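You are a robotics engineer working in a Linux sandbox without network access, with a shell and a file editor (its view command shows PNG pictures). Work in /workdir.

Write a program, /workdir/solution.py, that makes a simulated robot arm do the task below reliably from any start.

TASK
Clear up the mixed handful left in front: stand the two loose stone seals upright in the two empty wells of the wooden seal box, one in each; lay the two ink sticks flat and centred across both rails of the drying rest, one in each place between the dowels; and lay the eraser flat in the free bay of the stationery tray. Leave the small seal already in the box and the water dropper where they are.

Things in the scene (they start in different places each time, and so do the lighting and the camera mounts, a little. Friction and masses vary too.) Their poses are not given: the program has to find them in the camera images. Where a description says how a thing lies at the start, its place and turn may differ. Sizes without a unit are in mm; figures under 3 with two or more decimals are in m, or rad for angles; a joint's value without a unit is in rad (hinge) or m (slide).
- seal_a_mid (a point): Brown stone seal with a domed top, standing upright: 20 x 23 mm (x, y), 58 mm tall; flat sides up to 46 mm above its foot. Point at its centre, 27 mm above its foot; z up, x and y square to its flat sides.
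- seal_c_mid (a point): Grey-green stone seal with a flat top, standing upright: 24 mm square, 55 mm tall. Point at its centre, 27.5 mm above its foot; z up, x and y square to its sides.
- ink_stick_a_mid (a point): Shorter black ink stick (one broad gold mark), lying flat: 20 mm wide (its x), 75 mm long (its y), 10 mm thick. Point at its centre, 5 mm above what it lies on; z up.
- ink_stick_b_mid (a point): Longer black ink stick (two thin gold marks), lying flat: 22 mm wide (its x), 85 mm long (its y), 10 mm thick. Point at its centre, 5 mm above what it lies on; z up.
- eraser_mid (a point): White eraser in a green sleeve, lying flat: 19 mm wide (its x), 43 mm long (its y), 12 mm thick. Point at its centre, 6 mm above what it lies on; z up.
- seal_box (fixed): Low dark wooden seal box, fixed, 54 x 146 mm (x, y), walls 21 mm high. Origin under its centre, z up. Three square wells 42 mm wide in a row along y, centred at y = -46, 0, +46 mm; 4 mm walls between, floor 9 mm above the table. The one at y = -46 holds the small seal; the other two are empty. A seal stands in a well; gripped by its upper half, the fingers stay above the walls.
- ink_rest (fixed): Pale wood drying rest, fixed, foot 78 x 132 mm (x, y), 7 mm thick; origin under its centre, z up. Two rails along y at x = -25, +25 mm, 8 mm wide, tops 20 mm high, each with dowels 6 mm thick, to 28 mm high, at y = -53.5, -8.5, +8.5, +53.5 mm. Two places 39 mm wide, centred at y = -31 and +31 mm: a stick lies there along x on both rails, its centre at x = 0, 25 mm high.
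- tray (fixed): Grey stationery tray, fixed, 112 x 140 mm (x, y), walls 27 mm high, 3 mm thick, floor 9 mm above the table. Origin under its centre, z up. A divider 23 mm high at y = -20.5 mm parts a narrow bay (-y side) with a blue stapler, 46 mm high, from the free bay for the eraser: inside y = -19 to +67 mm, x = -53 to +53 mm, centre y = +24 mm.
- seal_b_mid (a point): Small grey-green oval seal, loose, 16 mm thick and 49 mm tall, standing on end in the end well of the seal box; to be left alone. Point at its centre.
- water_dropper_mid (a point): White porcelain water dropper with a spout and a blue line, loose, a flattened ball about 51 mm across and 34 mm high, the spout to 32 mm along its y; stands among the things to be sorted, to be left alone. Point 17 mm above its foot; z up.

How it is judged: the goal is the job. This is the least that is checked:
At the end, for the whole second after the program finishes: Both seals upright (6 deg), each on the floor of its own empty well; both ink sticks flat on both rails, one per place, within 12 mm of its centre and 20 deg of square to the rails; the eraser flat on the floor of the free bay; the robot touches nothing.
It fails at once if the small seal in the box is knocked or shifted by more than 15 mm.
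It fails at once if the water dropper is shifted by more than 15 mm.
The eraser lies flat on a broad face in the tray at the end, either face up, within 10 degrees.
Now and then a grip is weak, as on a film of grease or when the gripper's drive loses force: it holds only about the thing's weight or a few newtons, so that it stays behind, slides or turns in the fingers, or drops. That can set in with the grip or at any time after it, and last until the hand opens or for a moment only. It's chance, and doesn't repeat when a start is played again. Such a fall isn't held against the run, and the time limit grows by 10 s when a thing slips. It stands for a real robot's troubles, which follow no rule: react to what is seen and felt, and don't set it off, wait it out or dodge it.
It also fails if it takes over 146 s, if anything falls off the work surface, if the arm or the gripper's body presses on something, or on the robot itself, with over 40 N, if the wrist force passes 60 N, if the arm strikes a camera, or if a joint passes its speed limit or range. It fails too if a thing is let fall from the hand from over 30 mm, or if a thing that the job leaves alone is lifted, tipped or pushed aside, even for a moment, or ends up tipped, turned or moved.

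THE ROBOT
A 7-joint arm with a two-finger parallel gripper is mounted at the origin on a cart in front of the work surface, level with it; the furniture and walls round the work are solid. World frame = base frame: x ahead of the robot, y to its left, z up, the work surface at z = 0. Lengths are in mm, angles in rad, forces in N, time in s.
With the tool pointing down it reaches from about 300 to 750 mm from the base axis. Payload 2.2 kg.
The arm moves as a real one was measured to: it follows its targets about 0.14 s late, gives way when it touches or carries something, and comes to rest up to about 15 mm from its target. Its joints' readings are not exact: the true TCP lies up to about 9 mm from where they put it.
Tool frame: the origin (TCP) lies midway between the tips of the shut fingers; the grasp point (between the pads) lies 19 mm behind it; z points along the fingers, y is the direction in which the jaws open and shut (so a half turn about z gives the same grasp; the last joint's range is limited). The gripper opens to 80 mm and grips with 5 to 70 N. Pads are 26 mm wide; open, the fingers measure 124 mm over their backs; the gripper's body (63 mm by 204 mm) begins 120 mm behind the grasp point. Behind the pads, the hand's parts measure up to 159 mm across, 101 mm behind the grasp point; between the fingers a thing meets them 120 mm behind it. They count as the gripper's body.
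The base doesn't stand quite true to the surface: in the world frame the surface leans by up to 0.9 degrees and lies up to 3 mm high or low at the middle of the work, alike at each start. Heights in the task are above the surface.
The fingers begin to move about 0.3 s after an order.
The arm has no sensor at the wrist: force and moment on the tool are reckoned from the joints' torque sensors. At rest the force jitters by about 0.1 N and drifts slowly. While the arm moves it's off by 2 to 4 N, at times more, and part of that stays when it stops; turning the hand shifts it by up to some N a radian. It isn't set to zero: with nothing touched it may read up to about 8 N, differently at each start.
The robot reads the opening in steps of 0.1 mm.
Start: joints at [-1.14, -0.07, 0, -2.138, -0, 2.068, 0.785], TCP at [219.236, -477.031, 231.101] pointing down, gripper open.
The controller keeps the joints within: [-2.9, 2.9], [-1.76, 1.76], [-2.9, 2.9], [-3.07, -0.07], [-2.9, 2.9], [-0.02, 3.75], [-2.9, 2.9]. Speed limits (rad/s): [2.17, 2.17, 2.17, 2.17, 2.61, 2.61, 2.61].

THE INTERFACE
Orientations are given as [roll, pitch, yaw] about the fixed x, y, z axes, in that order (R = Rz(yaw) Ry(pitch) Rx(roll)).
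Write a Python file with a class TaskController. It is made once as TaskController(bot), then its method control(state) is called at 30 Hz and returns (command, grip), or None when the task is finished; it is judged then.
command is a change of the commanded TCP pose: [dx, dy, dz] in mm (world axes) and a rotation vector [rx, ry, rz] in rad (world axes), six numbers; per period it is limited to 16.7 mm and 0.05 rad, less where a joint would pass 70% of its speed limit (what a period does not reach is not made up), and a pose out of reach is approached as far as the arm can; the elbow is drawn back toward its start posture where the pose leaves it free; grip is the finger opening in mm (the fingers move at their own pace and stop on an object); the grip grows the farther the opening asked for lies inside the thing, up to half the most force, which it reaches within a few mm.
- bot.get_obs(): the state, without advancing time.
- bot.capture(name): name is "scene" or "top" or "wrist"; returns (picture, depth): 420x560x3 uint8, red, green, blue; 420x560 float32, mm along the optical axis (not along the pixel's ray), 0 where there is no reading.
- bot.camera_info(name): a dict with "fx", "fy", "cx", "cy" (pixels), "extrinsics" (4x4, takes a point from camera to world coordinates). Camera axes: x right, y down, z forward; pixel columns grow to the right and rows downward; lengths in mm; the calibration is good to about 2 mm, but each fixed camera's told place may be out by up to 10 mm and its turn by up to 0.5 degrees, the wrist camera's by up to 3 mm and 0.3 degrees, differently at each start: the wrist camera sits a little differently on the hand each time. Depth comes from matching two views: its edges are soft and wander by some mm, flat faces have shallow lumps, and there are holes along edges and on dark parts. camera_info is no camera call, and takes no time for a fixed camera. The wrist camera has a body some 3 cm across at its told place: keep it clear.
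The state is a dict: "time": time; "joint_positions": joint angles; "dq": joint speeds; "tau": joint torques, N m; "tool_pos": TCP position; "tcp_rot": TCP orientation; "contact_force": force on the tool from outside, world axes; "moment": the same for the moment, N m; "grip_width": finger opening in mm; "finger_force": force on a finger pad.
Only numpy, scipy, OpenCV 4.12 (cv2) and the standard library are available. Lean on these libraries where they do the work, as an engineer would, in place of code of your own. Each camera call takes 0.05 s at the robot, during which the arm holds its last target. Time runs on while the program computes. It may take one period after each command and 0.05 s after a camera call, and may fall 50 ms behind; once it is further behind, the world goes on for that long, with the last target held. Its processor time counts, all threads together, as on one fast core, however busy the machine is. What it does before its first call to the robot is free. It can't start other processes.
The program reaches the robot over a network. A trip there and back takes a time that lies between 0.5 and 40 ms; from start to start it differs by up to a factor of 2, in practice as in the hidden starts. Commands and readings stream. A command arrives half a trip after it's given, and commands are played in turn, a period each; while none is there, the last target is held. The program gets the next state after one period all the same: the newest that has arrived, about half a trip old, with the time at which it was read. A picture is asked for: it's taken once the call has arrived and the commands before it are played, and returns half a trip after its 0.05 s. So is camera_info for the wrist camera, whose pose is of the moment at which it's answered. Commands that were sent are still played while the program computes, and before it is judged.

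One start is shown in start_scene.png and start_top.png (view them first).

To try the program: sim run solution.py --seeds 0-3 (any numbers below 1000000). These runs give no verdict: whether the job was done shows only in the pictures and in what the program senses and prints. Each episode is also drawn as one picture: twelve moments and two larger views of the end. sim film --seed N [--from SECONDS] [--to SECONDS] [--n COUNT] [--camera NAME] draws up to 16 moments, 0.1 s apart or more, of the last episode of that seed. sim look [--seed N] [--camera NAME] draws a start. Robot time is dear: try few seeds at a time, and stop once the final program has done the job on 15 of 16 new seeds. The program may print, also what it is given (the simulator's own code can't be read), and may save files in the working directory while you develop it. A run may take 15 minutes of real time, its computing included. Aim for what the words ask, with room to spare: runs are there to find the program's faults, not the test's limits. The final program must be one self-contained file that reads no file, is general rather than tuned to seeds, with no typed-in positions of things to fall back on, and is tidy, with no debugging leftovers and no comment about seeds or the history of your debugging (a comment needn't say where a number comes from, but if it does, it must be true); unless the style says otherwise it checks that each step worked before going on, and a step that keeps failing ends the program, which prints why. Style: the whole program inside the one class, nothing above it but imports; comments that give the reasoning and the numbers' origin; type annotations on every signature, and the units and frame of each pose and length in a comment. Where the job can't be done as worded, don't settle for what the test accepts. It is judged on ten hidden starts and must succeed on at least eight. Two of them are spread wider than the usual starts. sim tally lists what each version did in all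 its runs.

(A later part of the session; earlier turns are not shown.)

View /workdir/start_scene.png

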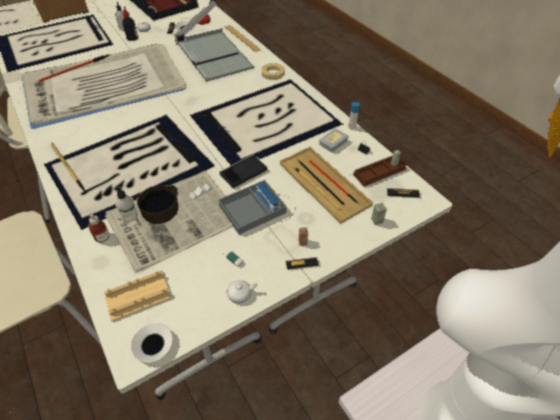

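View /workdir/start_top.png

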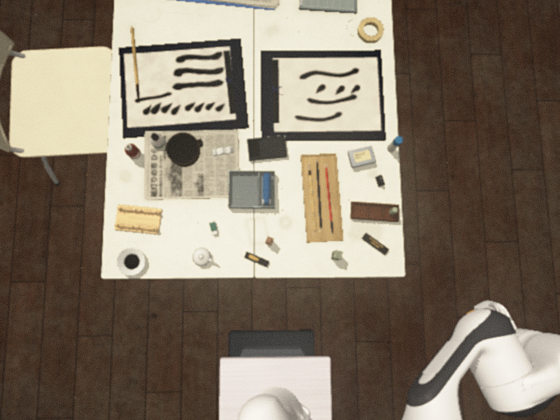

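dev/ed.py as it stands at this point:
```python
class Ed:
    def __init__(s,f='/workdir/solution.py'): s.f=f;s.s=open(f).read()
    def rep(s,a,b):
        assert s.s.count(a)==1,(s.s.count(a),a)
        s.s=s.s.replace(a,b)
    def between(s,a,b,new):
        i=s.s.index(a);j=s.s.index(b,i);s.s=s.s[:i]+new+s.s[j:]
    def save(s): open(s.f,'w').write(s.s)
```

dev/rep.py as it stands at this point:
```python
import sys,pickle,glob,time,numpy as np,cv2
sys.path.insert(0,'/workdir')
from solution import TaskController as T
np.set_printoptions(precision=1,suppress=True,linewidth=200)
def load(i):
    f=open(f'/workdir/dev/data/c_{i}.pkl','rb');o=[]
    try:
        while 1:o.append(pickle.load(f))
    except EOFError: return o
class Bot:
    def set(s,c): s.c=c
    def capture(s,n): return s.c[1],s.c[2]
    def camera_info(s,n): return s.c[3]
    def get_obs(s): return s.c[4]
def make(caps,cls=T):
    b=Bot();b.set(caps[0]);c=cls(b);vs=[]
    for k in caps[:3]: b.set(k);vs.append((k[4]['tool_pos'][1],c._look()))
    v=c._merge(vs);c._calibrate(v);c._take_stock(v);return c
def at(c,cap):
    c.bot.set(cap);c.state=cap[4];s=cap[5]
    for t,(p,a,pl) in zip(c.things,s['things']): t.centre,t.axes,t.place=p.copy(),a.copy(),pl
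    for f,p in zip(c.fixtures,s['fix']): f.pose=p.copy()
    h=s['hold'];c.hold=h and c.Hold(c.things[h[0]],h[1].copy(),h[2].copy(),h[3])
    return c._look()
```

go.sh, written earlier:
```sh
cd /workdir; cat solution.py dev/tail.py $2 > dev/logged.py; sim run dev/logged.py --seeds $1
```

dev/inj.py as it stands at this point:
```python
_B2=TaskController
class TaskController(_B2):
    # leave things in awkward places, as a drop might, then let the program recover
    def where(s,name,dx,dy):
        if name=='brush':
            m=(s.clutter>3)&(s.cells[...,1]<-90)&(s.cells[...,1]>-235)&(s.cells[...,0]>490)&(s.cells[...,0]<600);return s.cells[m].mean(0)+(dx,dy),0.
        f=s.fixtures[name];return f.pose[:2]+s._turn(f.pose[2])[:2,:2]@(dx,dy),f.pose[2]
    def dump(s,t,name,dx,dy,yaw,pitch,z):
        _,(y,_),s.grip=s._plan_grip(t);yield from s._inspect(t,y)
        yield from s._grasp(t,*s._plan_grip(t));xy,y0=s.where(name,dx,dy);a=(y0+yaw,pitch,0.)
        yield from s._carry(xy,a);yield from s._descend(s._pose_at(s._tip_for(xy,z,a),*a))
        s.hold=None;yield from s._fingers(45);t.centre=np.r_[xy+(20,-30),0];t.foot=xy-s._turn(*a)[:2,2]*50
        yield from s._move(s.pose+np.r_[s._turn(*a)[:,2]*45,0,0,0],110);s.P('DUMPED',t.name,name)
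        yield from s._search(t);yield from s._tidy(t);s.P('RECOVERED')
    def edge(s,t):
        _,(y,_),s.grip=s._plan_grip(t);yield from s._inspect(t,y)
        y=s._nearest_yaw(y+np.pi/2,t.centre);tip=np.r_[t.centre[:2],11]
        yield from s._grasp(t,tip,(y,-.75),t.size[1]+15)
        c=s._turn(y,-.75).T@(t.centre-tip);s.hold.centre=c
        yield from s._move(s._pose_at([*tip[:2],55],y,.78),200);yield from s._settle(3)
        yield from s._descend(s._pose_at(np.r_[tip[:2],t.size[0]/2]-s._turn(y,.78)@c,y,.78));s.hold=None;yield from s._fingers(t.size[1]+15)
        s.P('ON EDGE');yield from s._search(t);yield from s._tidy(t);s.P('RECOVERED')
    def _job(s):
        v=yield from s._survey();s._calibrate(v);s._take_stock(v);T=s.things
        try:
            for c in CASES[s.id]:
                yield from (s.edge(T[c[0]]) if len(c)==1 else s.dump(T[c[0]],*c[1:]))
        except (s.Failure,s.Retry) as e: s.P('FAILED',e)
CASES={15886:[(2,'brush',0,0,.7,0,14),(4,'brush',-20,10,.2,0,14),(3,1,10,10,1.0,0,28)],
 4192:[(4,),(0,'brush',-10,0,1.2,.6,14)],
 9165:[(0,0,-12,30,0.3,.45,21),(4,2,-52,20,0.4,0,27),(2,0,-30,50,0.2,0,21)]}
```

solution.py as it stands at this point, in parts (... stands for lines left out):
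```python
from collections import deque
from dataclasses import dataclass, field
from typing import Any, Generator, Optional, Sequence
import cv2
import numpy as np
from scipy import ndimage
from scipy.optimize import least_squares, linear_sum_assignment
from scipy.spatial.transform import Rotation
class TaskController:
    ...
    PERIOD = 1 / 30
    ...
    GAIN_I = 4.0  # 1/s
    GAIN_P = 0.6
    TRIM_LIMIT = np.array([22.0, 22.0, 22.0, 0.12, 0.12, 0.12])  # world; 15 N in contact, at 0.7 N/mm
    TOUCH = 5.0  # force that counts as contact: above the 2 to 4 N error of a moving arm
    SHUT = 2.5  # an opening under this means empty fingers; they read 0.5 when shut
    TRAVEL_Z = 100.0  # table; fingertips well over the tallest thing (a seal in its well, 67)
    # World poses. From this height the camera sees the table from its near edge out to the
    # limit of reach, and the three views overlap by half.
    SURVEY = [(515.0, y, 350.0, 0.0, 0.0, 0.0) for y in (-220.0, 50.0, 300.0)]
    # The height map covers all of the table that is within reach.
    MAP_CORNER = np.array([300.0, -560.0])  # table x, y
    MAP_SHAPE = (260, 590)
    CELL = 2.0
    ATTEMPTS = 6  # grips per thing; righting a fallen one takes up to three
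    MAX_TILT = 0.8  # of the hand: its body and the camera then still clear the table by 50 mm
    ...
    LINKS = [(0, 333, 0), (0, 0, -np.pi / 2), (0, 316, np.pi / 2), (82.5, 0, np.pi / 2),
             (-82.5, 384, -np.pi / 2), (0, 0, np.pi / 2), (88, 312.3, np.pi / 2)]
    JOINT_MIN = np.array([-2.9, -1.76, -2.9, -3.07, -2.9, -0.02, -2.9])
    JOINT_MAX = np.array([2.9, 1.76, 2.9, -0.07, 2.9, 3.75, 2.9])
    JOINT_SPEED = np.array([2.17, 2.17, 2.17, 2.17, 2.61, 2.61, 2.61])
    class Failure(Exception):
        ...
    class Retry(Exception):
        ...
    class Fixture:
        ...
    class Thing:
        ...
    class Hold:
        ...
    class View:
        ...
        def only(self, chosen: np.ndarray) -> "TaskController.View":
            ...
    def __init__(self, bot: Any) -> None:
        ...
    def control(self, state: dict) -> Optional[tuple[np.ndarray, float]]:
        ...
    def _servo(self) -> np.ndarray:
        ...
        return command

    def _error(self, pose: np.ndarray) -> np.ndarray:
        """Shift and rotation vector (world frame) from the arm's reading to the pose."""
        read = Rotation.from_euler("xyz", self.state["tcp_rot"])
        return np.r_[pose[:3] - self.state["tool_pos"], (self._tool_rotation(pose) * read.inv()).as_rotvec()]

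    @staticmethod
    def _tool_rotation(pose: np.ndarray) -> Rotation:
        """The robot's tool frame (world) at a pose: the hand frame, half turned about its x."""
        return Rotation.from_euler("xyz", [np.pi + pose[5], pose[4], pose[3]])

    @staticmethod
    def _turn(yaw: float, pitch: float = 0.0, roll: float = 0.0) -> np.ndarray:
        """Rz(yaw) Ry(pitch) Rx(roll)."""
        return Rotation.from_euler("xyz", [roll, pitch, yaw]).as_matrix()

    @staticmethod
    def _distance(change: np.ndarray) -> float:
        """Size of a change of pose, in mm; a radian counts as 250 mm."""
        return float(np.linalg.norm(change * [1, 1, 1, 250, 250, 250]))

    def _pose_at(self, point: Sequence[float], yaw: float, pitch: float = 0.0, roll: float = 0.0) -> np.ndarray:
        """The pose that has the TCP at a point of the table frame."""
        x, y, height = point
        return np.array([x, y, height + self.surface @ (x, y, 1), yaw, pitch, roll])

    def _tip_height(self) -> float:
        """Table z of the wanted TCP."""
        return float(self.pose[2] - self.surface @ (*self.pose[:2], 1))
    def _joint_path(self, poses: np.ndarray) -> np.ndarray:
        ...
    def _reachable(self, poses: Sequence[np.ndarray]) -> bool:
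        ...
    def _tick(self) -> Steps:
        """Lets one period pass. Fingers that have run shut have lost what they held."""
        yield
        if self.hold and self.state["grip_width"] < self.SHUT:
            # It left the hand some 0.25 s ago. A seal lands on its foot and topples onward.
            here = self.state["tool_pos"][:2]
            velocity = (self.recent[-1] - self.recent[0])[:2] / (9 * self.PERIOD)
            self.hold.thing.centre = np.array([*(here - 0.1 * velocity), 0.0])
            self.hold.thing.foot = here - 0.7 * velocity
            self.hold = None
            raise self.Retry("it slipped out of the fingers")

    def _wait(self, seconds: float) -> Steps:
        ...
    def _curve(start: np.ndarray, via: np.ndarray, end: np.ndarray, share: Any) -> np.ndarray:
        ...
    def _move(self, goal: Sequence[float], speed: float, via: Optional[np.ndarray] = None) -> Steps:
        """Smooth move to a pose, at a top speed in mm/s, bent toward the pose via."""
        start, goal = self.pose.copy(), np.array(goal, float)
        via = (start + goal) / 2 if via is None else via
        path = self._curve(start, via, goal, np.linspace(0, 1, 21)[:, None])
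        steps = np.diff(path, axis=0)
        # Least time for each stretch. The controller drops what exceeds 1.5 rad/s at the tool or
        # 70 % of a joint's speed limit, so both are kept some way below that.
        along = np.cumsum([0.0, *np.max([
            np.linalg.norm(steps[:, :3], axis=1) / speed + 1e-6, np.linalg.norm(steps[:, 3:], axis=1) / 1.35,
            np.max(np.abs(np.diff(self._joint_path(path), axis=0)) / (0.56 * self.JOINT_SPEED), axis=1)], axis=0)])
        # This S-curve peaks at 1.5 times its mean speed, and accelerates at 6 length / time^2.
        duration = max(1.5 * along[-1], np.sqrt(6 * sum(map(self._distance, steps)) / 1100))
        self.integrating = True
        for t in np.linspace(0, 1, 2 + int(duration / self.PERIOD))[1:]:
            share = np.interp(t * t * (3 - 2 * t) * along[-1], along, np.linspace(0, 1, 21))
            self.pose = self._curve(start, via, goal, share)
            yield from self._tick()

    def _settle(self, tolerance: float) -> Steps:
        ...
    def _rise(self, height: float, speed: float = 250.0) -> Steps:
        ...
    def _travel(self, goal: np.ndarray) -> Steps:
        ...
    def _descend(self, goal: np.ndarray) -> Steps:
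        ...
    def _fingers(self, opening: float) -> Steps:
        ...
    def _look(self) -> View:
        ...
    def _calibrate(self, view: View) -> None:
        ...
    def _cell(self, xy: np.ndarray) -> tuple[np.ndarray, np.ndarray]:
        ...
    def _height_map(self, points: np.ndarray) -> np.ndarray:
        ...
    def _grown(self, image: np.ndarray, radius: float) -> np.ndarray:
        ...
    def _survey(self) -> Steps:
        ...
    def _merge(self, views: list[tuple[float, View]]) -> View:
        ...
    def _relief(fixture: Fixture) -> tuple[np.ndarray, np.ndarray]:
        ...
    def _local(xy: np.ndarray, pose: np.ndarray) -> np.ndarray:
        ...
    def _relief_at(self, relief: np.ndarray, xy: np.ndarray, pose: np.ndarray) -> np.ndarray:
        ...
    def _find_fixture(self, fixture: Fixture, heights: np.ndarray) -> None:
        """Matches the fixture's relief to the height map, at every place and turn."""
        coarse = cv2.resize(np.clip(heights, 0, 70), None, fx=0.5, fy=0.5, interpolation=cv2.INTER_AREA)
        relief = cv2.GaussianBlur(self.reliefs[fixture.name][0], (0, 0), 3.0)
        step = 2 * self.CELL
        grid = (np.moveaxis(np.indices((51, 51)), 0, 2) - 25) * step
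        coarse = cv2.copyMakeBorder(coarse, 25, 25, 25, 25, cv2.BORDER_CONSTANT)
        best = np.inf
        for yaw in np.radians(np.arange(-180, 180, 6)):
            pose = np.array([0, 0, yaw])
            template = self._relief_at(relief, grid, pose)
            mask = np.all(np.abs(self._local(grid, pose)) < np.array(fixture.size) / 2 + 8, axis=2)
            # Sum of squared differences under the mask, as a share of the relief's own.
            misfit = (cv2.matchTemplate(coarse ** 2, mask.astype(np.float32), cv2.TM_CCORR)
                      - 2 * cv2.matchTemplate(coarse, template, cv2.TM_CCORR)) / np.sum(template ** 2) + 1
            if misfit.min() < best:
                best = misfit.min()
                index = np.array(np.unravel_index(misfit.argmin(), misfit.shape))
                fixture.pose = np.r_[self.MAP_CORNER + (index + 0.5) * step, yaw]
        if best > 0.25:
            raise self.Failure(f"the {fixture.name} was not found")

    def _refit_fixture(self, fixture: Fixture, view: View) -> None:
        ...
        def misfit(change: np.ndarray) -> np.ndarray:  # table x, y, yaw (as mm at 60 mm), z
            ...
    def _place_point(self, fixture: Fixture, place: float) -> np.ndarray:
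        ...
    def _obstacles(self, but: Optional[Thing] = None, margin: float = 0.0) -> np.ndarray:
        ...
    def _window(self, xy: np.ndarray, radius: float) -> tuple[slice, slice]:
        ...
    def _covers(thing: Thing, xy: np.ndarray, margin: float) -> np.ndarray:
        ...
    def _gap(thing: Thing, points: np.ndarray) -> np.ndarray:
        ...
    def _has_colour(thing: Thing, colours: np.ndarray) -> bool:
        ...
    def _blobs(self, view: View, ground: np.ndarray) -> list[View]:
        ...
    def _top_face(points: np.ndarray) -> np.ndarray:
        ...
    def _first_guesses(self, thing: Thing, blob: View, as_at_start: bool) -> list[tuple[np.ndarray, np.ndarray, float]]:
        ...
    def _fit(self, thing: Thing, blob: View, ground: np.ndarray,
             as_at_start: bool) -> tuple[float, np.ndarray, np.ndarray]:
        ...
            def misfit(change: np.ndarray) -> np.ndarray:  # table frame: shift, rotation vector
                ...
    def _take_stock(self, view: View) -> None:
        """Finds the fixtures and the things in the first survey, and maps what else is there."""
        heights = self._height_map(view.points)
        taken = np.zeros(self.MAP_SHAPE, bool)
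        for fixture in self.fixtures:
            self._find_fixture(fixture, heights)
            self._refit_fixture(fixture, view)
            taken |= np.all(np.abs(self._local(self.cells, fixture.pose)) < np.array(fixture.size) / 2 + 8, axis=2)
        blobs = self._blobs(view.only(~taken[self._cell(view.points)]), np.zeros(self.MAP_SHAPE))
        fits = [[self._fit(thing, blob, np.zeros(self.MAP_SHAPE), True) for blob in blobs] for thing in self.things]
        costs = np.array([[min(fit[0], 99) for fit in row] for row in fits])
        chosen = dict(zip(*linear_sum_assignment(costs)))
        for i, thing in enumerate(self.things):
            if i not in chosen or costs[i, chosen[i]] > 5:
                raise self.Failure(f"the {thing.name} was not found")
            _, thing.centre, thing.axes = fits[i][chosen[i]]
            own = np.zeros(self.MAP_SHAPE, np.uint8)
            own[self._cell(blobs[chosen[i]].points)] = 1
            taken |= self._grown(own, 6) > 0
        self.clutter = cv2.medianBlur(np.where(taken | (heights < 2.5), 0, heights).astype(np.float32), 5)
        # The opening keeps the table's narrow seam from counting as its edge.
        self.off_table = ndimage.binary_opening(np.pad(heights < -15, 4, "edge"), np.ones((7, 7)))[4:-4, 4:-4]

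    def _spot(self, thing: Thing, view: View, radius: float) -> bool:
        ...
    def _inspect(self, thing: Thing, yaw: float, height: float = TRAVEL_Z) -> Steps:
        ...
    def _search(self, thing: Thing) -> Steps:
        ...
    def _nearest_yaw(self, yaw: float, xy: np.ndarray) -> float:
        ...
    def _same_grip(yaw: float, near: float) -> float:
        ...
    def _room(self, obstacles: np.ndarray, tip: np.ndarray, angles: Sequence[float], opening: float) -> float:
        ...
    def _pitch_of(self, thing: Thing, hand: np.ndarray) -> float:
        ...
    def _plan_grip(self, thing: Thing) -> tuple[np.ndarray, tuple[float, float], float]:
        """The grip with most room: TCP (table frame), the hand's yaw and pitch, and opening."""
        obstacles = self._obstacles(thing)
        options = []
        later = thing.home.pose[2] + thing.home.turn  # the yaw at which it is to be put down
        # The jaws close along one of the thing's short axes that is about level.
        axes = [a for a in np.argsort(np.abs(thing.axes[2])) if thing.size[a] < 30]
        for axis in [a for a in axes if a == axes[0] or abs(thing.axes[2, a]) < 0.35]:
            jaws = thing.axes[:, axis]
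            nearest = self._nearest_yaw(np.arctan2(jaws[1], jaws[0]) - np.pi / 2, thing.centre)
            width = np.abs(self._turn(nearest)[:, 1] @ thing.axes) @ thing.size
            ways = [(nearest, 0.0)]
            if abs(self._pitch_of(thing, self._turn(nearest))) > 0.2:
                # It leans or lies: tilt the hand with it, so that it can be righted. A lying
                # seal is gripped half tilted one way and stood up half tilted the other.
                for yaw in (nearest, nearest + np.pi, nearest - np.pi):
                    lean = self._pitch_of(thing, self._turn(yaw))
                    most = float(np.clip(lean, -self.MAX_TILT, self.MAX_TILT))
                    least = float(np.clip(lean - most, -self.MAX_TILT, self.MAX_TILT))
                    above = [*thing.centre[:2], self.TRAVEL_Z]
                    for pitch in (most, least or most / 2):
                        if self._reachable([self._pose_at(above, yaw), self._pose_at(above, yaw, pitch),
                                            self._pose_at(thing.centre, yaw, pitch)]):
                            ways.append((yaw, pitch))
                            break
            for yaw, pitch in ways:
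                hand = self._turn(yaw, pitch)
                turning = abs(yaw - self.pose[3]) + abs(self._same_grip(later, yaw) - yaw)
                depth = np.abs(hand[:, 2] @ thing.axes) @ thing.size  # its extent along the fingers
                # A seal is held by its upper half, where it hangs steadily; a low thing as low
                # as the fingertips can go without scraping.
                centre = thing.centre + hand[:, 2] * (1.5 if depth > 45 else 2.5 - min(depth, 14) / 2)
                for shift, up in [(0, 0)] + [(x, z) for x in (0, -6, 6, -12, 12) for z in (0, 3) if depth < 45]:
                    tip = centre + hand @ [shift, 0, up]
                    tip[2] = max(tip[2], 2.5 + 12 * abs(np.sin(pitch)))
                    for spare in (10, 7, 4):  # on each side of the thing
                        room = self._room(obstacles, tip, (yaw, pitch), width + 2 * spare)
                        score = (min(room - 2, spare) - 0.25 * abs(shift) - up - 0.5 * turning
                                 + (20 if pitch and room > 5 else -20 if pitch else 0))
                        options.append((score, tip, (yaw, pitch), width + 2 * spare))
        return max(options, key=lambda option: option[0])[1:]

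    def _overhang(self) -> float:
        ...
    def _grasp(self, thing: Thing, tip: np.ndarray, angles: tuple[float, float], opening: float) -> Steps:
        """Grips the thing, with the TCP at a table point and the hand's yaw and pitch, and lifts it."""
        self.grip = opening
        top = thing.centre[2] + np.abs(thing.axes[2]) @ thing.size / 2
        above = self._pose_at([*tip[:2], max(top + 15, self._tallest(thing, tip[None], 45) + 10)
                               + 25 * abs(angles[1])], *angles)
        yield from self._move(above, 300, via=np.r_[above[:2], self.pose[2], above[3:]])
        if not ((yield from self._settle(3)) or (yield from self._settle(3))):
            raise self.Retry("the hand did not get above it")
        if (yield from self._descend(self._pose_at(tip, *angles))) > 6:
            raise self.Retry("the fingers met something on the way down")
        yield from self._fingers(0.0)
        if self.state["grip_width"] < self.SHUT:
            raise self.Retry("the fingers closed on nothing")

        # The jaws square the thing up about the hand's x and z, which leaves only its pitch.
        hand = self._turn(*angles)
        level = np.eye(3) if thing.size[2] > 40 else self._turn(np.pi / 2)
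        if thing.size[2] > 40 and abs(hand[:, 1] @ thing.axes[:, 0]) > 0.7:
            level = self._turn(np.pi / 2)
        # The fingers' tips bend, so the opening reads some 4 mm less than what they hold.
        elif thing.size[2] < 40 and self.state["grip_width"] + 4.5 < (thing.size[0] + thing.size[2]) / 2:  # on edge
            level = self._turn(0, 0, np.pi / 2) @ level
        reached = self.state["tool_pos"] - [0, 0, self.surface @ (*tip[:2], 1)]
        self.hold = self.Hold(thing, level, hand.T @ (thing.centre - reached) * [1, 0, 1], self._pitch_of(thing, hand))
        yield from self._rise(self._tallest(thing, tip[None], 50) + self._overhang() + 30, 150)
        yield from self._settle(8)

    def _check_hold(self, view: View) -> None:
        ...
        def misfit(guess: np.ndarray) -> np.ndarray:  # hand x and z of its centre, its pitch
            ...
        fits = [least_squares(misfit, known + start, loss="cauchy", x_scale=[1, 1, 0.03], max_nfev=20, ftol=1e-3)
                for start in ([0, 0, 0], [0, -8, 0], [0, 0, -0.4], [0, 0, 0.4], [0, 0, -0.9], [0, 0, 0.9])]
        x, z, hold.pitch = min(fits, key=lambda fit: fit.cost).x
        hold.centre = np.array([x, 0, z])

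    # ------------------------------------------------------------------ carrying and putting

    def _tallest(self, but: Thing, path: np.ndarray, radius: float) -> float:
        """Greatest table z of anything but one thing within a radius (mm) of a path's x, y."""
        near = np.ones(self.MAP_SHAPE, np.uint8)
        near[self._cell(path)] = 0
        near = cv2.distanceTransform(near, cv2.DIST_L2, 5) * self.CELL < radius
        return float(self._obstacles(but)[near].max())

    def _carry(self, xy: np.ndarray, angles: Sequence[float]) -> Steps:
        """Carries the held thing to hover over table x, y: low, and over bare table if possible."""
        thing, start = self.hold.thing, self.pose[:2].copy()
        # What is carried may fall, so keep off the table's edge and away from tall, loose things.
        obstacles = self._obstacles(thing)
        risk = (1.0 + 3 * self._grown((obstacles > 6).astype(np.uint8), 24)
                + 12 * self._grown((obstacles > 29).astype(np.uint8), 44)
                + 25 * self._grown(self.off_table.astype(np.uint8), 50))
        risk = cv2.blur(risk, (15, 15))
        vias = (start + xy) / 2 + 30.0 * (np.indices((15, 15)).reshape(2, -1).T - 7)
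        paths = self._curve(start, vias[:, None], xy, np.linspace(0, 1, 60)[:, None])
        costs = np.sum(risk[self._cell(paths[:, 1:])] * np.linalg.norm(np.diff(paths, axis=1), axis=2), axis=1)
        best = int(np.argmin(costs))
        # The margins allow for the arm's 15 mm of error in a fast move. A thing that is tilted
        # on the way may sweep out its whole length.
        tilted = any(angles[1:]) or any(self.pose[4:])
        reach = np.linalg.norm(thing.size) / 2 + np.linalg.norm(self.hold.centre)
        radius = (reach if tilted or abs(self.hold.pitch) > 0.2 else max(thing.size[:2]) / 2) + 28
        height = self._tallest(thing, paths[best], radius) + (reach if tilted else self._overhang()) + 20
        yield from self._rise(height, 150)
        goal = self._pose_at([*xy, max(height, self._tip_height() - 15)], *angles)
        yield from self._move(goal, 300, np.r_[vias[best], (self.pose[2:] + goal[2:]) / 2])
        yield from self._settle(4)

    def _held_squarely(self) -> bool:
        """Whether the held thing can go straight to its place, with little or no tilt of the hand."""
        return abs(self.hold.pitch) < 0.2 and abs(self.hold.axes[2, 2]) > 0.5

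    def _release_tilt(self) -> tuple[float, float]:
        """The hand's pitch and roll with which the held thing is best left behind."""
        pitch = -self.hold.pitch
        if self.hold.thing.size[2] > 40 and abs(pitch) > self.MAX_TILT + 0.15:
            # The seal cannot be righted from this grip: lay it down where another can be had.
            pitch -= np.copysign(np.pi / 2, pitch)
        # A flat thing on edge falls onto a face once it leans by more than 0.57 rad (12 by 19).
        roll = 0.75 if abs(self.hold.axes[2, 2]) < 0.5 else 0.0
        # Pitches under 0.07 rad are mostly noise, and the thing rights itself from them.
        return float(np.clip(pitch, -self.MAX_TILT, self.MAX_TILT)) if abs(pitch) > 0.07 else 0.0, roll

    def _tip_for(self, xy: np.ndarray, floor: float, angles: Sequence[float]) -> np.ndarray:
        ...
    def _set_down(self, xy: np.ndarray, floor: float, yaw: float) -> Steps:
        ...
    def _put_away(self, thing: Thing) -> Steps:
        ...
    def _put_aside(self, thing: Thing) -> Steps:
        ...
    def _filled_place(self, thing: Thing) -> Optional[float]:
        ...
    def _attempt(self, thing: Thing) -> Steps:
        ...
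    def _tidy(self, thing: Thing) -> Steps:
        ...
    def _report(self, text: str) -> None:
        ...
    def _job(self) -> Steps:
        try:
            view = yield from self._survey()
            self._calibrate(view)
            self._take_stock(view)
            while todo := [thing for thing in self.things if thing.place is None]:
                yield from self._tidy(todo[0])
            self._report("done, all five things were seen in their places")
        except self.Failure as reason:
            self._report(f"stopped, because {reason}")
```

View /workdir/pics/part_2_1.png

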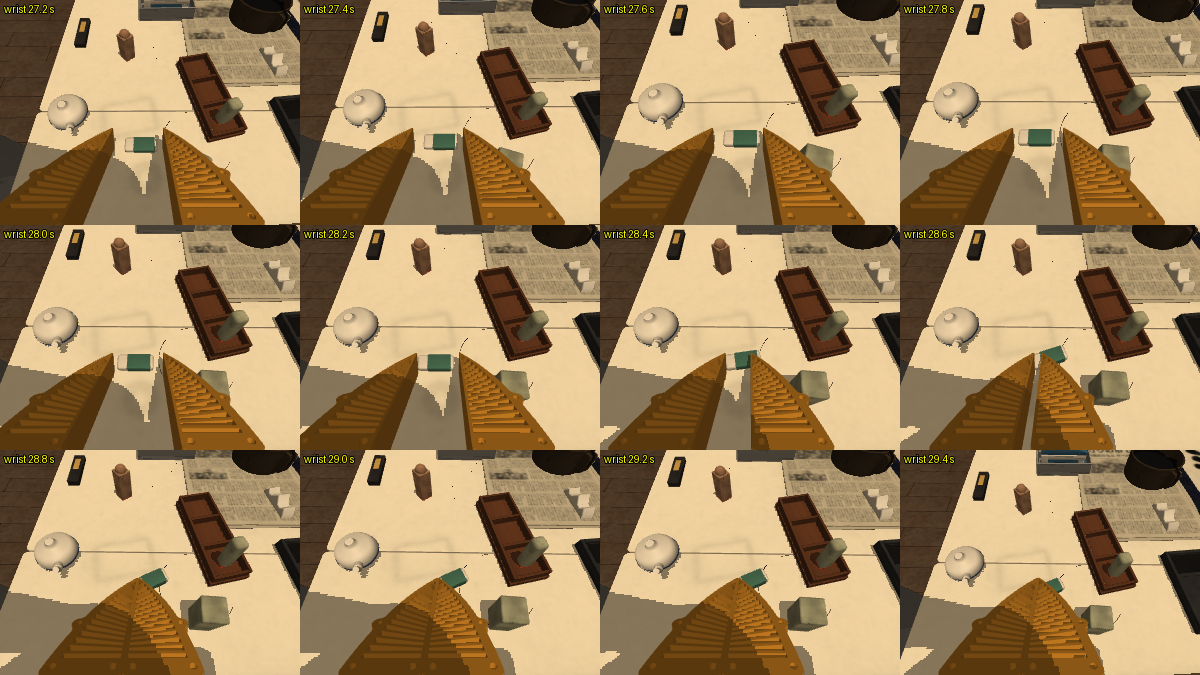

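```bash
cd /workdir; PYTHONPATH=dev python3 - <<'E'
from ed import Ed
e=Ed('dev/inj.py')
e.rep("tip=np.r_[t.centre[:2],8.5]","tip=np.r_[t.centre[:2]+7*s._turn(y)[:2,0],9]")
e.rep("4192:[(4,),(0,'brush',-10,0,1.2,.6,14)]","4192:[(4,)]")
e.rep("for k in range(3):","for k in range(2):")
e.save()
E
cat > dev/drop.py <<'E'
_B2=TaskController
class TaskController(_B2):
    # emulate a drop in the middle of a carry
    done=None
    def _carry(s,xy,a):
        s.done=s.done or set();t=s.hold.thing;k=s.things.index(t)
        g=super()._carry(xy,a);n=None;p0=s.pose[:2].copy()
        for _ in g:
            if k in DROP[s.id] and k not in s.done and np.linalg.norm(s.pose[:2]-p0)>.25*np.linalg.norm(xy-p0):
                s.done.add(k);n=0;s.P('DROP',t.name,s.pose[:3],'toward',xy)
            if n is not None:
                n+=1;s.grip=34 if n<5 else 0
            yield
    def _spot(s,t,v,r):
        k=super()._spot(t,v,r)
        if k and abs(t.axes[2,2])<.8: s.P('    top dir',t.axes[:,2])
        return k
DROP={15886:(1,2),33817:(0,4),3278:(1,3)}
E
bash dev/go.sh 1 dev/inj.py | grep -v refit | cut -c1-140;bash dev/go.sh 0 dev/drop.py | grep -v -e refit -e descend | cut -c1-140
```

```text
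seed 1: ran (85.84 s, 1.71 s of it while the program computed)
  peaks (forces smoothed over 0.04 s; joint_speed as a share of its limit): {'wrist_N': 7.72, 'joint_speed': 0.57}
  printed:
    log 4192
    [12.9] #3 spot eraser True [502.8 -54.1   6.5] d [-1.3  2.2  0.3] tilt 1.0 local [ -90.2 -392. ] 31
    [15.7]   descend [-1.2  0.3  0.5] dF -0.2 open 39
    [20.8]   descend [1.2 0.1 1.7] dF 6.2 open 0
    [24.4] #4 spot eraser True [548.1  66.8   6.6] d [ 3.1 -3.2  0.6] tilt 1.7 local [ -44.1 -271.3] -2
    [28.1]   descend [0.5 0.8 0.7] dF -1.0 open 58
    [34.7]   descend [-0.4 -0.7  4.8] dF 8.2 open 0
    [35.4] ON EDGE
    [38.9] #5 spot eraser True [548.   67.3   8.6] d [-0.2  0.5  2.1] tilt 90.7 local [ -44.2 -270.8] -3
    [41.3] #6 spot eraser True [546.1  72.    8.8] d [-1.9  4.7  0.2] tilt 90.5 local [ -46.1 -266.1] 0
    [44.4]   descend [-0.4 -0.1  0.4] dF 0.1 open 32
    [46.2] #7 hold [-0.1 -0.   4.9] 0.0 -> [-0.5  0.   5.3] 2.2 w 9.7 F 35.0
    46.2 s: the eraser is put on the table for a better grip
    [48.8] #8 hold [-0.5  0.   5.3] 2.2 -> [-0.5  0.   5.3] 2.8 w 9.7 F 35.0
    [50.9]   descend [0.2 0.7 0.4] dF 1.3 open 0
    [55.2] #9 spot eraser True [544.5  72.6   8.9] d [3.5 7.6 2.9] tilt 90.1 local [ -47.7 -265.5] 0
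    [56.8] #10 spot eraser True [544.6  72.8   8.7] d [ 0.1  0.2 -0.2] tilt 89.4 local [ -47.6 -265.3] 2
    [59.9]   descend [-0.3 -0.1  0.5] dF -0.6 open 32
    [61.6] #11 hold [-0.   0.   4.7] 0.0 -> [-1.   0.   5.4] 3.2 w 9.7 F 35.0
    61.6 s: the eraser is put on the table for a better grip
    [63.9] #12 hold [-1.   0.   5.4] 3.2 -> [-1.   0.   5.4] 3.2 w 8.1 F 35.0
    [65.9]   descend [0.5 0.3 0.6] dF -1.4 open 0
    [70.6] #13 spot eraser True [541.2  61.    6.5] d [ 0.2 -4.   0.5] tilt 1.0 local [ -51.  -277.1] -28
    [71.5] #14 spot eraser True [541.2  61.4   6.4] d [-0.1  0.5 -0.2] tilt 0.6 local [ -51.1 -276.7] -27
    [74.8]   descend [-0.1 -0.6  0.4] dF 1.5 open 39
    [76.5] #15 hold [-0.6  0.   4.1] -0.5 -> [-1.3  0.   4.3] -0.8 w 13.8 F 35.0
    [79.5] #16 hold [-1.3  0.   4.3] -0.8 -> [-1.4  0.   4.2] -0.2 w 13.8 F 35.0
    [81.6]   descend [0.2 0.2 1.3] dF 6.1 open 0
    [84.3] #17 spot eraser True [592.5 362.4  15.5] d [2.  1.4 0.5] tilt 0.7 local [ 1.8 25.1] 0
    [84.3] RECOVERED
seed 1 drawn, picture: /workdir/pics/film_28_1.png
1 run
seed 0: ran (132.47 s, 3.97 s of it while the program computed)
  peaks (forces smoothed over 0.04 s; joint_speed as a share of its limit): {'wrist_N': 4.7, 'joint_speed': 0.58}
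  printed:
    log 15886
    [11.5] #3 spot grey-green seal True [490.3 195.3  28.1] d [-0.4  0.7  0.1] tilt 0.0 local [-236.1  457.3] -22
    [16.6] #4 hold [-0.1  0.  -0.9] 0.0 -> [ 0.4  0.  -0.5] 1.1 w 21.9 F 35.0
    [20.6] #5 hold [ 0.4  0.  -0.5] 1.1 -> [ 0.7  0.  -0.5] 0.9 w 21.9 F 35.0
    [26.2] #6 spot grey-green seal True [ 589.1 -309.9   37.2] d [-1.  -1.4  0.7] tilt 0.0 local [-0.8 -1.9] 0
    [28.2] #7 spot brown seal True [540.7  46.2  27.6] d [1.7 0.5 0.2] tilt 0.0 local [-142.9  328.2] 12
    [33.0] #8 hold [ 0.1  0.  -0.7] 0.0 -> [ 0.4  0.  -0.1] 3.2 w 17.7 F 35.0
    [34.3] DROP brown seal [562.2 -33.1 118.5] toward [ 602.8 -263.9]
    35.1 s: brown seal: it slipped out of the fingers
    [36.3] #9 spot brown seal True [578.  -73.4  10.2] d [ -8.5 104.2  10.2] tilt 90.4 local [-74.9 222.9] 2
    [36.3]     top dir [ 0.6  0.8 -0. ]
    [37.9] #10 spot brown seal True [579.1 -71.1  10.2] d [1.  2.3 0. ] tilt 90.0 local [-74.5 225.5] -21
    [37.9]     top dir [ 0.6  0.8 -0. ]
    [44.0] #11 hold [-0.1  0.  -1.4] 44.2 -> [-1.4  0.   0.7] 44.8 w 17.7 F 34.9
    44.0 s: the brown seal is put on the table for a better grip
    [47.2] #12 hold [-1.4  0.   0.7] 44.8 -> [-1.9  0.   1. ] 45.3 w 17.7 F 34.9
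    [53.0] #13 spot brown seal True [558.7  28.6  27.7] d [ 1.7 -4.4 -1.3] tilt 0.0 local [-120.8  316. ] -1
    [53.0] #13 spot grey-green seal False [ 589.1 -309.9   37.2] d [0. 0. 0.] tilt 0.0 local [-4.4 -4.4] 0
    [54.4] #14 spot brown seal True [559.3  26.7  27.7] d [ 0.6 -1.9  0. ] tilt 0.0 local [-124.1  311.5] 0
    [59.4] #15 hold [ 0.5  0.  -0.7] 0.0 -> [ 1.   0.  -0.2] 1.7 w 17.8 F 35.0
    [62.0] #16 hold [ 1.   0.  -0.2] 1.7 -> [ 1.2  0.  -0.8] 2.8 w 17.8 F 35.0
    [67.9] #17 spot brown seal True [ 602.3 -263.2   36.8] d [-2.2 -0.8 -1.2] tilt 0.0 local [-1.5 45.1] 1
    [67.9] #17 spot grey-green seal True [ 589.7 -310.2   37.2] d [ 0.6 -0.4 -0. ] tilt 0.0 local [-1.7 -3.4] -3
    [71.2] #18 spot long ink stick True [495.9 -24.8   5.3] d [ 0.8  8.2 -0. ] tilt 0.6 local [174.7 109.3] 35
    [76.0] #19 hold [-0.9 -0.   2.2] 0.2 -> [-2.1  0.   2.4] 0.1 w 19.4 F 35.0
    [76.9] DROP long ink stick [519.   27.5  55.3] toward [654.9 133.1]
    77.7 s: long ink stick: it slipped out of the fingers
    [79.5] #20 spot long ink stick True [558.5 117.6   5.3] d [-47.7  -8.7   5.3] tilt 0.5 local [ 97.8 -24.3] -28
    [81.0] #21 spot long ink stick True [558.8 118.5   5.3] d [0.3 0.9 0. ] tilt 0.6 local [ 97.4 -25.2] -28
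    [85.9] #22 hold [-0.3  0.   2.3] 0.1 -> [-1.4  0.   2.6] 0.4 w 19.4 F 35.0
    [87.7] #23 hold [-1.4  0.   2.6] 0.4 -> [-1.4  0.   2.5] 0.3 w 19.4 F 35.0
    [92.7] #24 spot long ink stick True [655.9 135.7  25.3] d [1.4 0.6 0.3] tilt 1.1 local [ -1.4 -30.8] 0
    [94.5] #25 spot short ink stick True [431.3 106.2   5. ] d [ 1.1  6.5 -0.1] tilt 1.0 local [225.1 -25.7] -43
    [99.2] #26 hold [-1.1 -0.   1.9] 0.0 -> [-2.   0.   1.7] 0.2 w 17.3 F 35.0
    [101.6] #27 hold [-2.   0.   1.7] 0.2 -> [-1.9  0.   1.7] 0.1 w 17.3 F 35.0
    [106.5] #28 spot short ink stick True [660.1  75.   24.8] d [-0.1  1.  -0.2] tilt 0.1 local [ 0.2 30.5] -1
    [106.5] #28 spot long ink stick True [655.8 135.9  25.3] d [-0.2  0.2 -0. ] tilt 0.3 local [ -2.4 -30.2] -1
    [110.3] #29 spot eraser True [ 429.5 -165.1    6.7] d [ 2.8 -0.4  0.3] tilt 1.7 local [ -62.6 -491.5] 5
    114.2 s: eraser: it slipped out of the fingers
    [115.8] #30 spot eraser True [ 428.9 -165.9    6.6] d [-4.   0.2  6.6] tilt 1.6 local [ -62.9 -492.4] 8
    [116.9] #31 spot eraser True [ 430.1 -166.     6.7] d [ 1.2 -0.1  0.1] tilt 1.0 local [ -61.8 -492.2] 7
    [121.0] #32 hold [0.2 0.  4. ] -0.9 -> [1.8 0.  4.3] -0.1 w 14.0 F 35.0
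    [125.0] #33 hold [1.8 0.  4.3] -0.1 -> [1.5 0.  4.4] -0.0 w 14.0 F 35.0
    [130.8] #34 spot eraser True [601.  326.5  15.8] d [1.9 0.9 0.8] tilt 1.6 local [ 1.6 25. ] 2
    130.8 s: done, all five things were seen in their places
seed 0 drawn, picture: /workdir/pics/film_29_0.png
1 run
```

```bash
cd /workdir; python3 - <<'E'
import pickle,numpy as np,glob
np.set_printoptions(precision=1,suppress=True,linewidth=220)
for f in glob.glob('/workdir/dev/data/r_*'):
    L=pickle.load(open(f,'rb'));h=np.array([l[4] for l in L]);i=0;zs=[]
    for a,b in zip(np.where(~h[:-1]&h[1:])[0]+1,np.where(h[:-1]&~h[1:])[0]):
        F=np.array([l[0]['finger_force'] for l in L[a:b+1]]);W=np.array([l[0]['grip_width'] for l in L[a:b+1]])
        if F.min()<30 or np.ptp(W)>.8:
            k=np.argmax((F<30)|(abs(W-W[0])>.5));print(f[-9:],round(L[a][0]['time'],1),'onset +',round(k/30,2),'of',round((b-a)/30,1),'\n  F',F[max(0,k-2):k+24:2],'\n  W',W[max(0,k-2):k+24:2])
        e=[(L[j][0]['tool_pos']-L[j-6][1][:3]) for j in range(a+6,b) if np.linalg.norm(L[j-6][1][:2]-L[j-7][1][:2])>2]
        if e: e=np.array(e);zs.append((round(e[:,2].min()),round(np.linalg.norm(e[:,:2],axis=1).max())))
    print(f[-9:],'carry z sag, xy err',zs)
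E
```

```text
_5448.pkl carry z sag, xy err [(-1, 8), (-1, 10), (-4, 13), (1, 10), (-1, 10)]
_6267.pkl 14.6 onset + 0.1 of 9.6 
  F [34.9 14.5  5.1  4.8  4.7 35.  35.  35.  35.  35.  35.  35.  35. ] 
  W [22.  22.7 23.5 23.6 23.5 21.3 21.3 21.3 21.3 21.3 21.3 21.3 21.3]
_6267.pkl carry z sag, xy err [(-5, 12), (-1, 8), (0, 8), (-2, 9), (-5, 17)]
_4192.pkl 60.6 onset + 1.23 of 5.0 
  F [35.  19.4  2.1 14.5 35.  35.  35.  35.  35.  35.  35.  35.  35. ] 
  W [ 9.7  9.7 11.7 10.1  8.1  8.1  8.1  8.1  8.1  8.1  8.1  8.1  8.1]
_4192.pkl carry z sag, xy err [(1, 7), (1, 11)]
_9165.pkl 29.0 onset + 0.07 of 7.3 
  F [34.2 19.5  8.9  8.5  8.5  8.5  8.5  8.5  8.5  8.5  8.5  8.5  8.5] 
  W [15.7 14.8 16.3 16.4 16.4 16.4 16.4 16.4 16.4 16.4 16.4 16.4 16.4]
_9165.pkl carry z sag, xy err [(2, 10), (-7, 13), (-1, 16), (3, 9), (-2, 12), (1, 8)]
_1371.pkl 27.9 onset + 0.07 of 6.0 
  F [34.7 19.8 15.1 14.9 14.9 14.9 14.9 14.9 14.9 14.9 14.9 14.9 14.9] 
  W [18.  17.7 18.1 18.1 18.1 18.1 18.1 18.1 18.1 18.1 18.1 18.1 18.1]
_1371.pkl 43.6 onset + 0.03 of 0.5 
  F [35.   4.3  2.3  2.2  2.1  2.1  2.1  0. ] 
  W [17.8 21.2 21.6 21.6 21.6 21.4 20.5  8.9]
_1371.pkl carry z sag, xy err [(0, 10), (-1, 8), (-1, 5), (1, 11), (1, 9)]
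15886.pkl 32.2 onset + 2.23 of 2.7 
  F [35.  21.9  0.   0.   0.   0.   0.   0. ] 
  W [17.7 17.9 21.8 27.5 26.2 20.8 14.4  7.9]
15886.pkl 74.8 onset + 2.27 of 2.7 
  F [35.  25.7  0.   0.   0.   0.   0.   0.   0. ] 
  W [19.4 19.6 23.5 29.2 27.9 22.5 16.2  9.5  3.2]
15886.pkl 113.5 onset + 0.03 of 0.6 
  F [35.  10.9  1.2  0.8  0.7  0.7  0.7  0.7  0. ] 
  W [15.6 16.2 17.8 17.9 17.9 17.9 17.9 17.5  7.5]
15886.pkl carry z sag, xy err [(0, 7), (3, 9), (-2, 13), (0, 9), (1, 11), (4, 12), (0, 9), (-1, 9)]
_3278.pkl carry z sag, xy err [(-1, 8), (-1, 8), (1, 5), (-2, 12), (1, 9)]
33817.pkl 45.9 onset + 0.47 of 7.1 
  F [35.  26.2  4.3 35.2 35.  35.  35.  35.  35.  35.  35.  35.  35. ] 
  W [19.5 18.5 21.2 17.3 16.7 16.7 16.7 16.7 16.7 16.7 16.7 16.7 16.7]
33817.pkl carry z sag, xy err [(-2, 11), (-3, 9), (0, 8), (2, 8), (0, 5)]
```

```bash
cd /workdir; PYTHONPATH=dev python3 - <<'E'
from ed import Ed
e=Ed()
e.between("    @staticmethod\n    def _curve(","        steps = np.diff(path",'''    @staticmethod
    def _curve(start: np.ndarray, via: np.ndarray, end: np.ndarray, count: int) -> np.ndarray:
        """Points along a quadratic Bezier curve, in the frame of its three points."""
        share = np.linspace(0, 1, count)[:, None]
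        return (1 - share) ** 2 * start + 2 * share * (1 - share) * via + share ** 2 * end

    def _move(self, goal: np.ndarray, speed: float) -> Steps:
        """Straight move to a pose, at a top speed in mm/s."""
        yield from self._follow(np.linspace(self.pose, goal, 21), speed)

    def _follow(self, path: np.ndarray, speed: float) -> Steps:
        """Smooth move through closely spaced poses, at a top speed in mm/s."""
''')
e.rep("""            share = np.interp(t * t * (3 - 2 * t) * along[-1], along, np.linspace(0, 1, 21))
            self.pose = self._curve(start, via, goal, share)
""","""            self.pose = np.array([np.interp(t * t * (3 - 2 * t) * along[-1], along, part) for part in path.T])
""")
e.rep("self._move(above, 300, via=np.r_[above[:2], self.pose[2], above[3:]])","self._follow(self._curve(self.pose, np.r_[above[:2], self.pose[2], above[3:]], above, 21), 300)")
e.between("    def _tallest(","    def _carry(",'''    def _tallest(self, obstacles: np.ndarray, xy: np.ndarray, radius: float) -> float:
        """Greatest table z in a height map within a radius (mm) of table x, y."""
        window = self._window(xy, radius)
        return float(obstacles[window][np.linalg.norm(self.cells[window] - xy[:2], axis=2) < radius].max(initial=0))

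''')
e.rep("""        above = self._pose_at([*tip[:2], max(top + 15, self._tallest(thing, tip[None], 45) + 10)
                               + 25 * abs(angles[1])], *angles)
""","""        beside = self._tallest(self._obstacles(thing), tip, 50)
        above = self._pose_at([*tip[:2], max(top, beside) + 15 + 25 * abs(angles[1])], *angles)
""")
e.rep("self._tallest(thing, tip[None], 50) + self._overhang() + 30","max(beside, top - thing.size[2]) + self._overhang() + 25")
e.rep("xy, np.linspace(0, 1, 60)[:, None])","xy, 50)")
e.between("        best = int(np.argmin(costs))","    def _held_squarely",'''        track = paths[np.argmin(costs)]
        # The margins allow for the arm's error in a fast move, seen to reach 17 mm sideways and
        # 7 mm down. A thing that is tilted on the way may sweep out its whole length.
        tilted = any(angles[1:]) or any(self.pose[4:])
        reach = np.linalg.norm(thing.size) / 2 + np.linalg.norm(self.hold.centre)
        radius = (reach if tilted or abs(self.hold.pitch) > 0.2 else max(thing.size[:2]) / 2) + 28
        heights = np.array([self._tallest(obstacles, point, radius) for point in track])
        heights += (reach if tilted else self._overhang()) + 20
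        heights[0] = max(heights[0], self._tip_height())
        # Ramps instead of steps, with their corners rounded upward.
        along = np.cumsum([0.0, *np.linalg.norm(np.diff(track, axis=0), axis=1)])
        heights = np.max(heights - 0.5 * np.abs(along[:, None] - along), axis=1)
        heights = ndimage.uniform_filter1d(ndimage.maximum_filter1d(heights, 5), 5)
        yield from self._rise(heights[0], 150)
        path = np.array([self._pose_at([*point, height], *turned) for point, height, turned
                         in zip(track, heights, np.linspace(self.pose[3:], angles, len(track)))])
        yield from self._follow(path, 300)
        yield from self._settle(4)

''')
e.between("                # A seal is held by its upper half","                for shift, up in",'''                # A seal is held by its upper half, where it hangs steadily. So is a flat thing on
                # edge, to leave it free to tip over. Other things are held as low as the
                # fingertips can go without scraping.
                centre = thing.centre + hand[:, 2] * (2 if depth > 45 or axis == 2 else 2.5 - min(depth, 14) / 2)
''')
e.rep("roll = 0.75 if","roll = self.MAX_TILT if")
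e.rep("A seal lands on its foot and topples onward.","A seal that topples is taken to fall onward.")
e.rep("[(515.0, y, 350.0,","[(525.0, y, 365.0,")
e.rep("blobs = self._blobs(view.only(~taken[self._cell(view.points)]), np.zeros(self.MAP_SHAPE))","""# What is too wide to be one of the things, such as paper, is ground for them to lie on.
        ground = cv2.morphologyEx(np.maximum(heights, 0), cv2.MORPH_OPEN, np.ones((31, 31)))
        blobs = self._blobs(view.only(~taken[self._cell(view.points)]), ground)""")
e.rep("self._fit(thing, blob, np.zeros(self.MAP_SHAPE), True)","self._fit(thing, blob, ground, True)")
e.rep("""            view = yield from self._survey()
            self._calibrate(view)
            self._take_stock(view)
""","""            view = yield from self._survey()
            self._calibrate(view)
            try:
                self._take_stock(view)
            except self.Failure as reason:
                self._report(f"{reason}, looking again")
                self._take_stock((yield from self._survey()))
""")
e.save()
e=Ed('dev/tail.py')
e.s+="""    def _grasp(s,t,tip,a,o):
        s.P('  grip room',round(s._room(s._obstacles(t),tip,a,o),1),'open',round(o),'off',tip-t.centre,np.degrees(a));yield from super()._grasp(t,tip,a,o)
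"""
e.save()
E
python3 - <<'E'
import sys;sys.path.insert(0,'/workdir/dev')
from rep import *
import solution
src=open('/workdir/solution.py').read().replace("        if best > 0.25:","        print(fixture.name,round(best,3),end='; ')\n        if best > 0.25:").replace("            _, thing.centre, thing.axes = fits[i]","            print(round(costs[i,chosen[i]],1),end=' ')\n            _, thing.centre, thing.axes = fits[i]")
exec(src,solution.__dict__)
for f in glob.glob('/workdir/dev/data/c_*'): make(load(f.split('_')[-1][:-4]),solution.TaskController);print()
E
sed -i 's/^DROP=.*/DROP={33817:(1,4),3278:(0,3)}/' dev/drop.py; bash dev/go.sh 4,6 dev/drop.py | grep -v -e refit -e descend -e ' hold ' | cut -c1-140
```

```text
seal box 0.067; drying rest 0.063; tray 0.063; 2.0 1.8 1.2 1.3 1.2 
seal box 0.088; drying rest 0.053; tray 0.092; 2.3 2.4 1.0 0.8 1.3 
seal box 0.092; drying rest 0.082; tray 0.069; 1.9 1.2 0.9 1.0 1.0 
seal box 0.087; drying rest 0.07; tray 0.08; 3.0 1.6 0.9 0.9 1.0 
seal box 0.081; drying rest 0.054; tray 0.078; 1.9 1.7 1.0 1.2 1.0 
seal box 0.103; drying rest 0.043; tray 0.069; 2.4 2.2 0.9 1.1 0.9 
seal box 0.089; drying rest 0.07; tray 0.07; 2.6 1.8 0.8 0.9 1.1 
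seal box 0.091; drying rest 0.048; tray 0.09; 2.2 1.2 0.9 1.2 1.1 
seed 4: ran (135.67 s, 4.12 s of it while the program computed)
  peaks (forces smoothed over 0.04 s; joint_speed as a share of its limit): {'wrist_N': 4.31, 'joint_speed': 0.59}
  printed:
    log 33817
    [11.4] #3 spot grey-green seal True [481.6 303.5  27.7] d [-2.4  4.5  0.5] tilt 0.0 local [-121.7  -40.2] 44
    [11.4]   grip room 99.0 open 44 off [0. 0. 2.] [31.9  0. ]
    [23.4] #6 spot grey-green seal True [604.2 315.7  36.1] d [-2.  -0.5 -0.4] tilt 0.0 local [-0.2 -0.7] -1
    [25.2] #7 spot brown seal True [521.3 128.5  26.9] d [-1.7  4.4 -0. ] tilt 0.0 local [ -42.6 -201. ] -35
    [25.2]   grip room 99.0 open 43 off [0. 0. 2.] [43.  0.]
    [30.8] DROP brown seal [519.8 198.7  51.1] toward [614.  361.4]
    31.6 s: brown seal: it slipped out of the fingers
    [32.9] #9 spot brown seal True [525.6 329.1  10.1] d [  3.1 -14.5  10.1] tilt 89.3 local [-80.7  -4.1] 18
    [32.9]     top dir [0. 1. 0.]
    [34.4] #10 spot brown seal True [523.3 329.5  10.2] d [-2.3  0.5  0.1] tilt 89.9 local [-83.   -3.7] 10
    [34.4]     top dir [0.1 1.  0. ]
    [34.4]   grip room 23.3 open 43 off [0.1 1.4 1.4] [86.  44.1]
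    40.4 s: the brown seal is put on the table for a better grip
    [50.2] #13 spot brown seal True [512.5 318.   26.9] d [ 3.5 -3.  -2.1] tilt 0.0 local [-91.3 -17.2] 21
    [50.2] #13 spot grey-green seal True [605.9 317.1  36.5] d [1.8 1.4 0.4] tilt 0.0 local [0.6 0.3] 0
    [51.5] #14 spot brown seal True [513.2 316.8  27.1] d [ 0.7 -1.2  0.2] tilt 0.0 local [-90.2 -18.7] 21
    [51.5]   grip room 36.3 open 40 off [0. 0. 2.] [98.9  0. ]
    [63.7] #17 spot brown seal True [613.8 361.1  35.7] d [-0.8  0.2 -2.3] tilt 0.0 local [-0.8 46.6] 2
    [63.7] #17 spot grey-green seal True [606.4 315.2  36.6] d [ 0.5 -1.9  0. ] tilt 0.0 local [1.1 0. ] -3
    [67.5] #18 spot long ink stick True [ 436.7 -181.6    5.3] d [1.4 3.2 0.2] tilt 0.3 local [164.  296.1] 28
    [67.5]   grip room 19.3 open 42 off [ 0.   0.  -2.6] [107.3   0. ]
    [80.2] #21 spot long ink stick True [661.1 110.4  25. ] d [1.5 1.7 0. ] tilt 1.6 local [ -1.5 -32.5] -1
    [82.2] #22 spot short ink stick True [531.3 -45.5   4.8] d [-2.6  4.9 -0.2] tilt 0.3 local [ 98.1 144.2] -33
    [82.2]   grip room 28.6 open 40 off [ 0.   0.  -2.3] [46.2  0. ]
    [94.5] #25 spot short ink stick True [650.2  49.9  24.5] d [ 2.9  1.8 -0.5] tilt 1.7 local [-2.4 28.9] 0
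    [94.5] #25 spot long ink stick True [660.4 110.   25.1] d [-0.7 -0.4  0.1] tilt 0.1 local [ -2.3 -31.6] -1
    [96.3] #26 spot eraser True [470.9  56.    6.5] d [0.3 4.3 0.3] tilt 1.5 local [-120.9  365.2] 20
    [96.3]   grip room 34.0 open 39 off [ 0.  0. -4.] [-70.2   0. ]
    [102.8] DROP eraser [515.9 -26.3  38.5] toward [ 590.6 -285.6]
    103.7 s: eraser: it slipped out of the fingers
    [105.5] #28 spot eraser True [540.4 -72.    8.7] d [-19.2  99.4   8.7] tilt 89.5 local [-51.  237.4] -18
    [105.5]     top dir [-0.3 -1.   0. ]
    [106.9] #29 spot eraser True [542.  -70.6   8.7] d [1.6 1.4 0.1] tilt 90.0 local [-49.4 238.8] 10
    [106.9]     top dir [-0.3 -1.  -0. ]
    [106.9]   grip room 11.8 open 32 off [-5.8  1.6  2. ] [-15.4   0. ]
    111.8 s: the eraser is put on the table for a better grip
    [120.9] #32 spot eraser True [545.5 -21.1   6.4] d [ 4.5 -6.1  0.4] tilt 1.3 local [-46.  288.3] 20
    [122.0] #33 spot eraser True [544.9 -22.1   6.4] d [-0.6 -1.  -0.1] tilt 0.8 local [-46.6 287.3] 16
    [122.0]   grip room 51.5 open 39 off [ 0.   0.  -3.8] [15.3  0. ]
    [134.1] #36 spot eraser True [ 594.9 -284.1   15.5] d [2.1 0.8 0.5] tilt 1.6 local [ 1.3 23.7] -2
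    134.1 s: done, all five things were seen in their places
seed 6: ran (130.1 s, 3.63 s of it while the program computed)
  peaks (forces smoothed over 0.04 s; joint_speed as a share of its limit): {'wrist_N': 5.04, 'joint_speed': 0.63}
  printed:
    log 3278
    [11.4] #3 spot grey-green seal True [476.4 243.3  27.5] d [-1.1  2.3 -0.1] tilt 0.0 local [-106.   560.5] -33
    [11.4]   grip room 59.1 open 44 off [0. 0. 2.] [56.9  0. ]
    [18.0] DROP grey-green seal [536.8 110.8  69.1] toward [ 578.1 -318. ]
    18.8 s: grey-green seal: it slipped out of the fingers
    [20.7] #5 spot grey-green seal True [585.  -24.3  12. ] d [14.9 18.  12. ] tilt 89.8 local [  4.6 293.7] 38
    [20.7]     top dir [ 0.6 -0.8  0. ]
    [22.4] #6 spot grey-green seal True [585.1 -23.7  12. ] d [ 0.2  0.6 -0. ] tilt 89.9 local [  4.8 294.3] -34
    [22.4]     top dir [ 0.6 -0.8  0. ]
    [22.4]   grip room 24.3 open 44 off [ 0.8 -1.2  1.4] [124.  -45.8]
    28.2 s: the grey-green seal is put on the table for a better grip
    [40.4] #9 spot grey-green seal True [478.4  27.2  27.6] d [ 1.4 -5.8  0.1] tilt 0.0 local [-102.4  344.4] 35
    [41.6] #10 spot grey-green seal True [479.   26.6  27.6] d [ 0.6 -0.6 -0. ] tilt 0.0 local [-101.8  343.8] 34
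    [41.6]   grip room 99.0 open 44 off [0. 0. 2.] [123.6   0. ]
    [55.5] #13 spot grey-green seal True [ 580.3 -315.5   36.7] d [ 0.1 -1.2  0.2] tilt 0.0 local [ 0.  -1.4] -1
    [59.0] #14 spot brown seal True [440.1 167.4  27.2] d [1.4 3.  0.4] tilt 0.0 local [-158.5  475.9] 33
    [59.0]   grip room 99.0 open 40 off [0. 0. 2.] [121.1   0. ]
    [74.2] #17 spot brown seal True [ 582.3 -268.    36.4] d [-1.4 -0.3 -1.6] tilt 0.0 local [-1.4 45.9] -2
    [74.2] #17 spot grey-green seal True [ 579.9 -315.4   36.7] d [-0.3  0.1 -0. ] tilt 0.0 local [-1.8 -1.5] 0
    [76.2] #18 spot long ink stick True [555.9  55.    5.2] d [-1.6  3.3  0. ] tilt 0.4 local [ -12.3 -253.7] 15
    [76.2]   grip room 22.6 open 42 off [ 0.   0.  -2.7] [99.4  0. ]
    [89.2] #21 spot long ink stick True [591.1 276.7  25.2] d [ 1.8 -0.1  0.2] tilt 0.3 local [  1.7 -31.5] -1
    [92.4] #22 spot short ink stick True [490.5 -44.7   4.9] d [-2.5  5.   0.2] tilt 0.2 local [ -69.2 -360.8] 10
    [92.4]   grip room 31.9 open 40 off [ 0.   0.  -2.4] [4.6 0. ]
    [98.4] DROP short ink stick [469.2  58.7  30.8] toward [595.1 339.1]
    99.2 s: short ink stick: it slipped out of the fingers
    [101.1] #24 spot short ink stick True [456.  142.7   4.9] d [  9.2 -58.1   4.9] tilt 0.3 local [-120.6 -177.3] 6
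    [102.3] #25 spot short ink stick True [455.  142.    4.8] d [-1.  -0.7 -0.1] tilt 0.6 local [-121.6 -178.1] 8
    [102.3]   grip room 41.2 open 40 off [ 0.   0.  -2.3] [2.8 0. ]
    [115.2] #28 spot short ink stick True [596.3 339.3  24.8] d [ 1.6  0.1 -0.2] tilt 0.3 local [ 1.1 31.1] -2
    [115.2] #28 spot long ink stick True [591.6 276.1  25.2] d [ 0.6 -0.6 -0. ] tilt 1.1 local [  1.8 -32.4] 0
    [116.8] #29 spot eraser True [528.9 175.1   6.5] d [-0.7  5.8  0.2] tilt 1.5 local [-116.3  114.6] 36
    [116.8]   grip room 46.2 open 39 off [ 0.  0. -4.] [-42.2   0. ]
    [128.4] #32 spot eraser True [662.1 110.1  15.4] d [ 2.  -0.4  0.4] tilt 2.2 local [ 1.7 22.8] -2
    128.4 s: done, all five things were seen in their places
seed 4 drawn, picture: /workdir/pics/film_31_4.png
seed 6 drawn, picture: /workdir/pics/film_31_6.png
2 run
```

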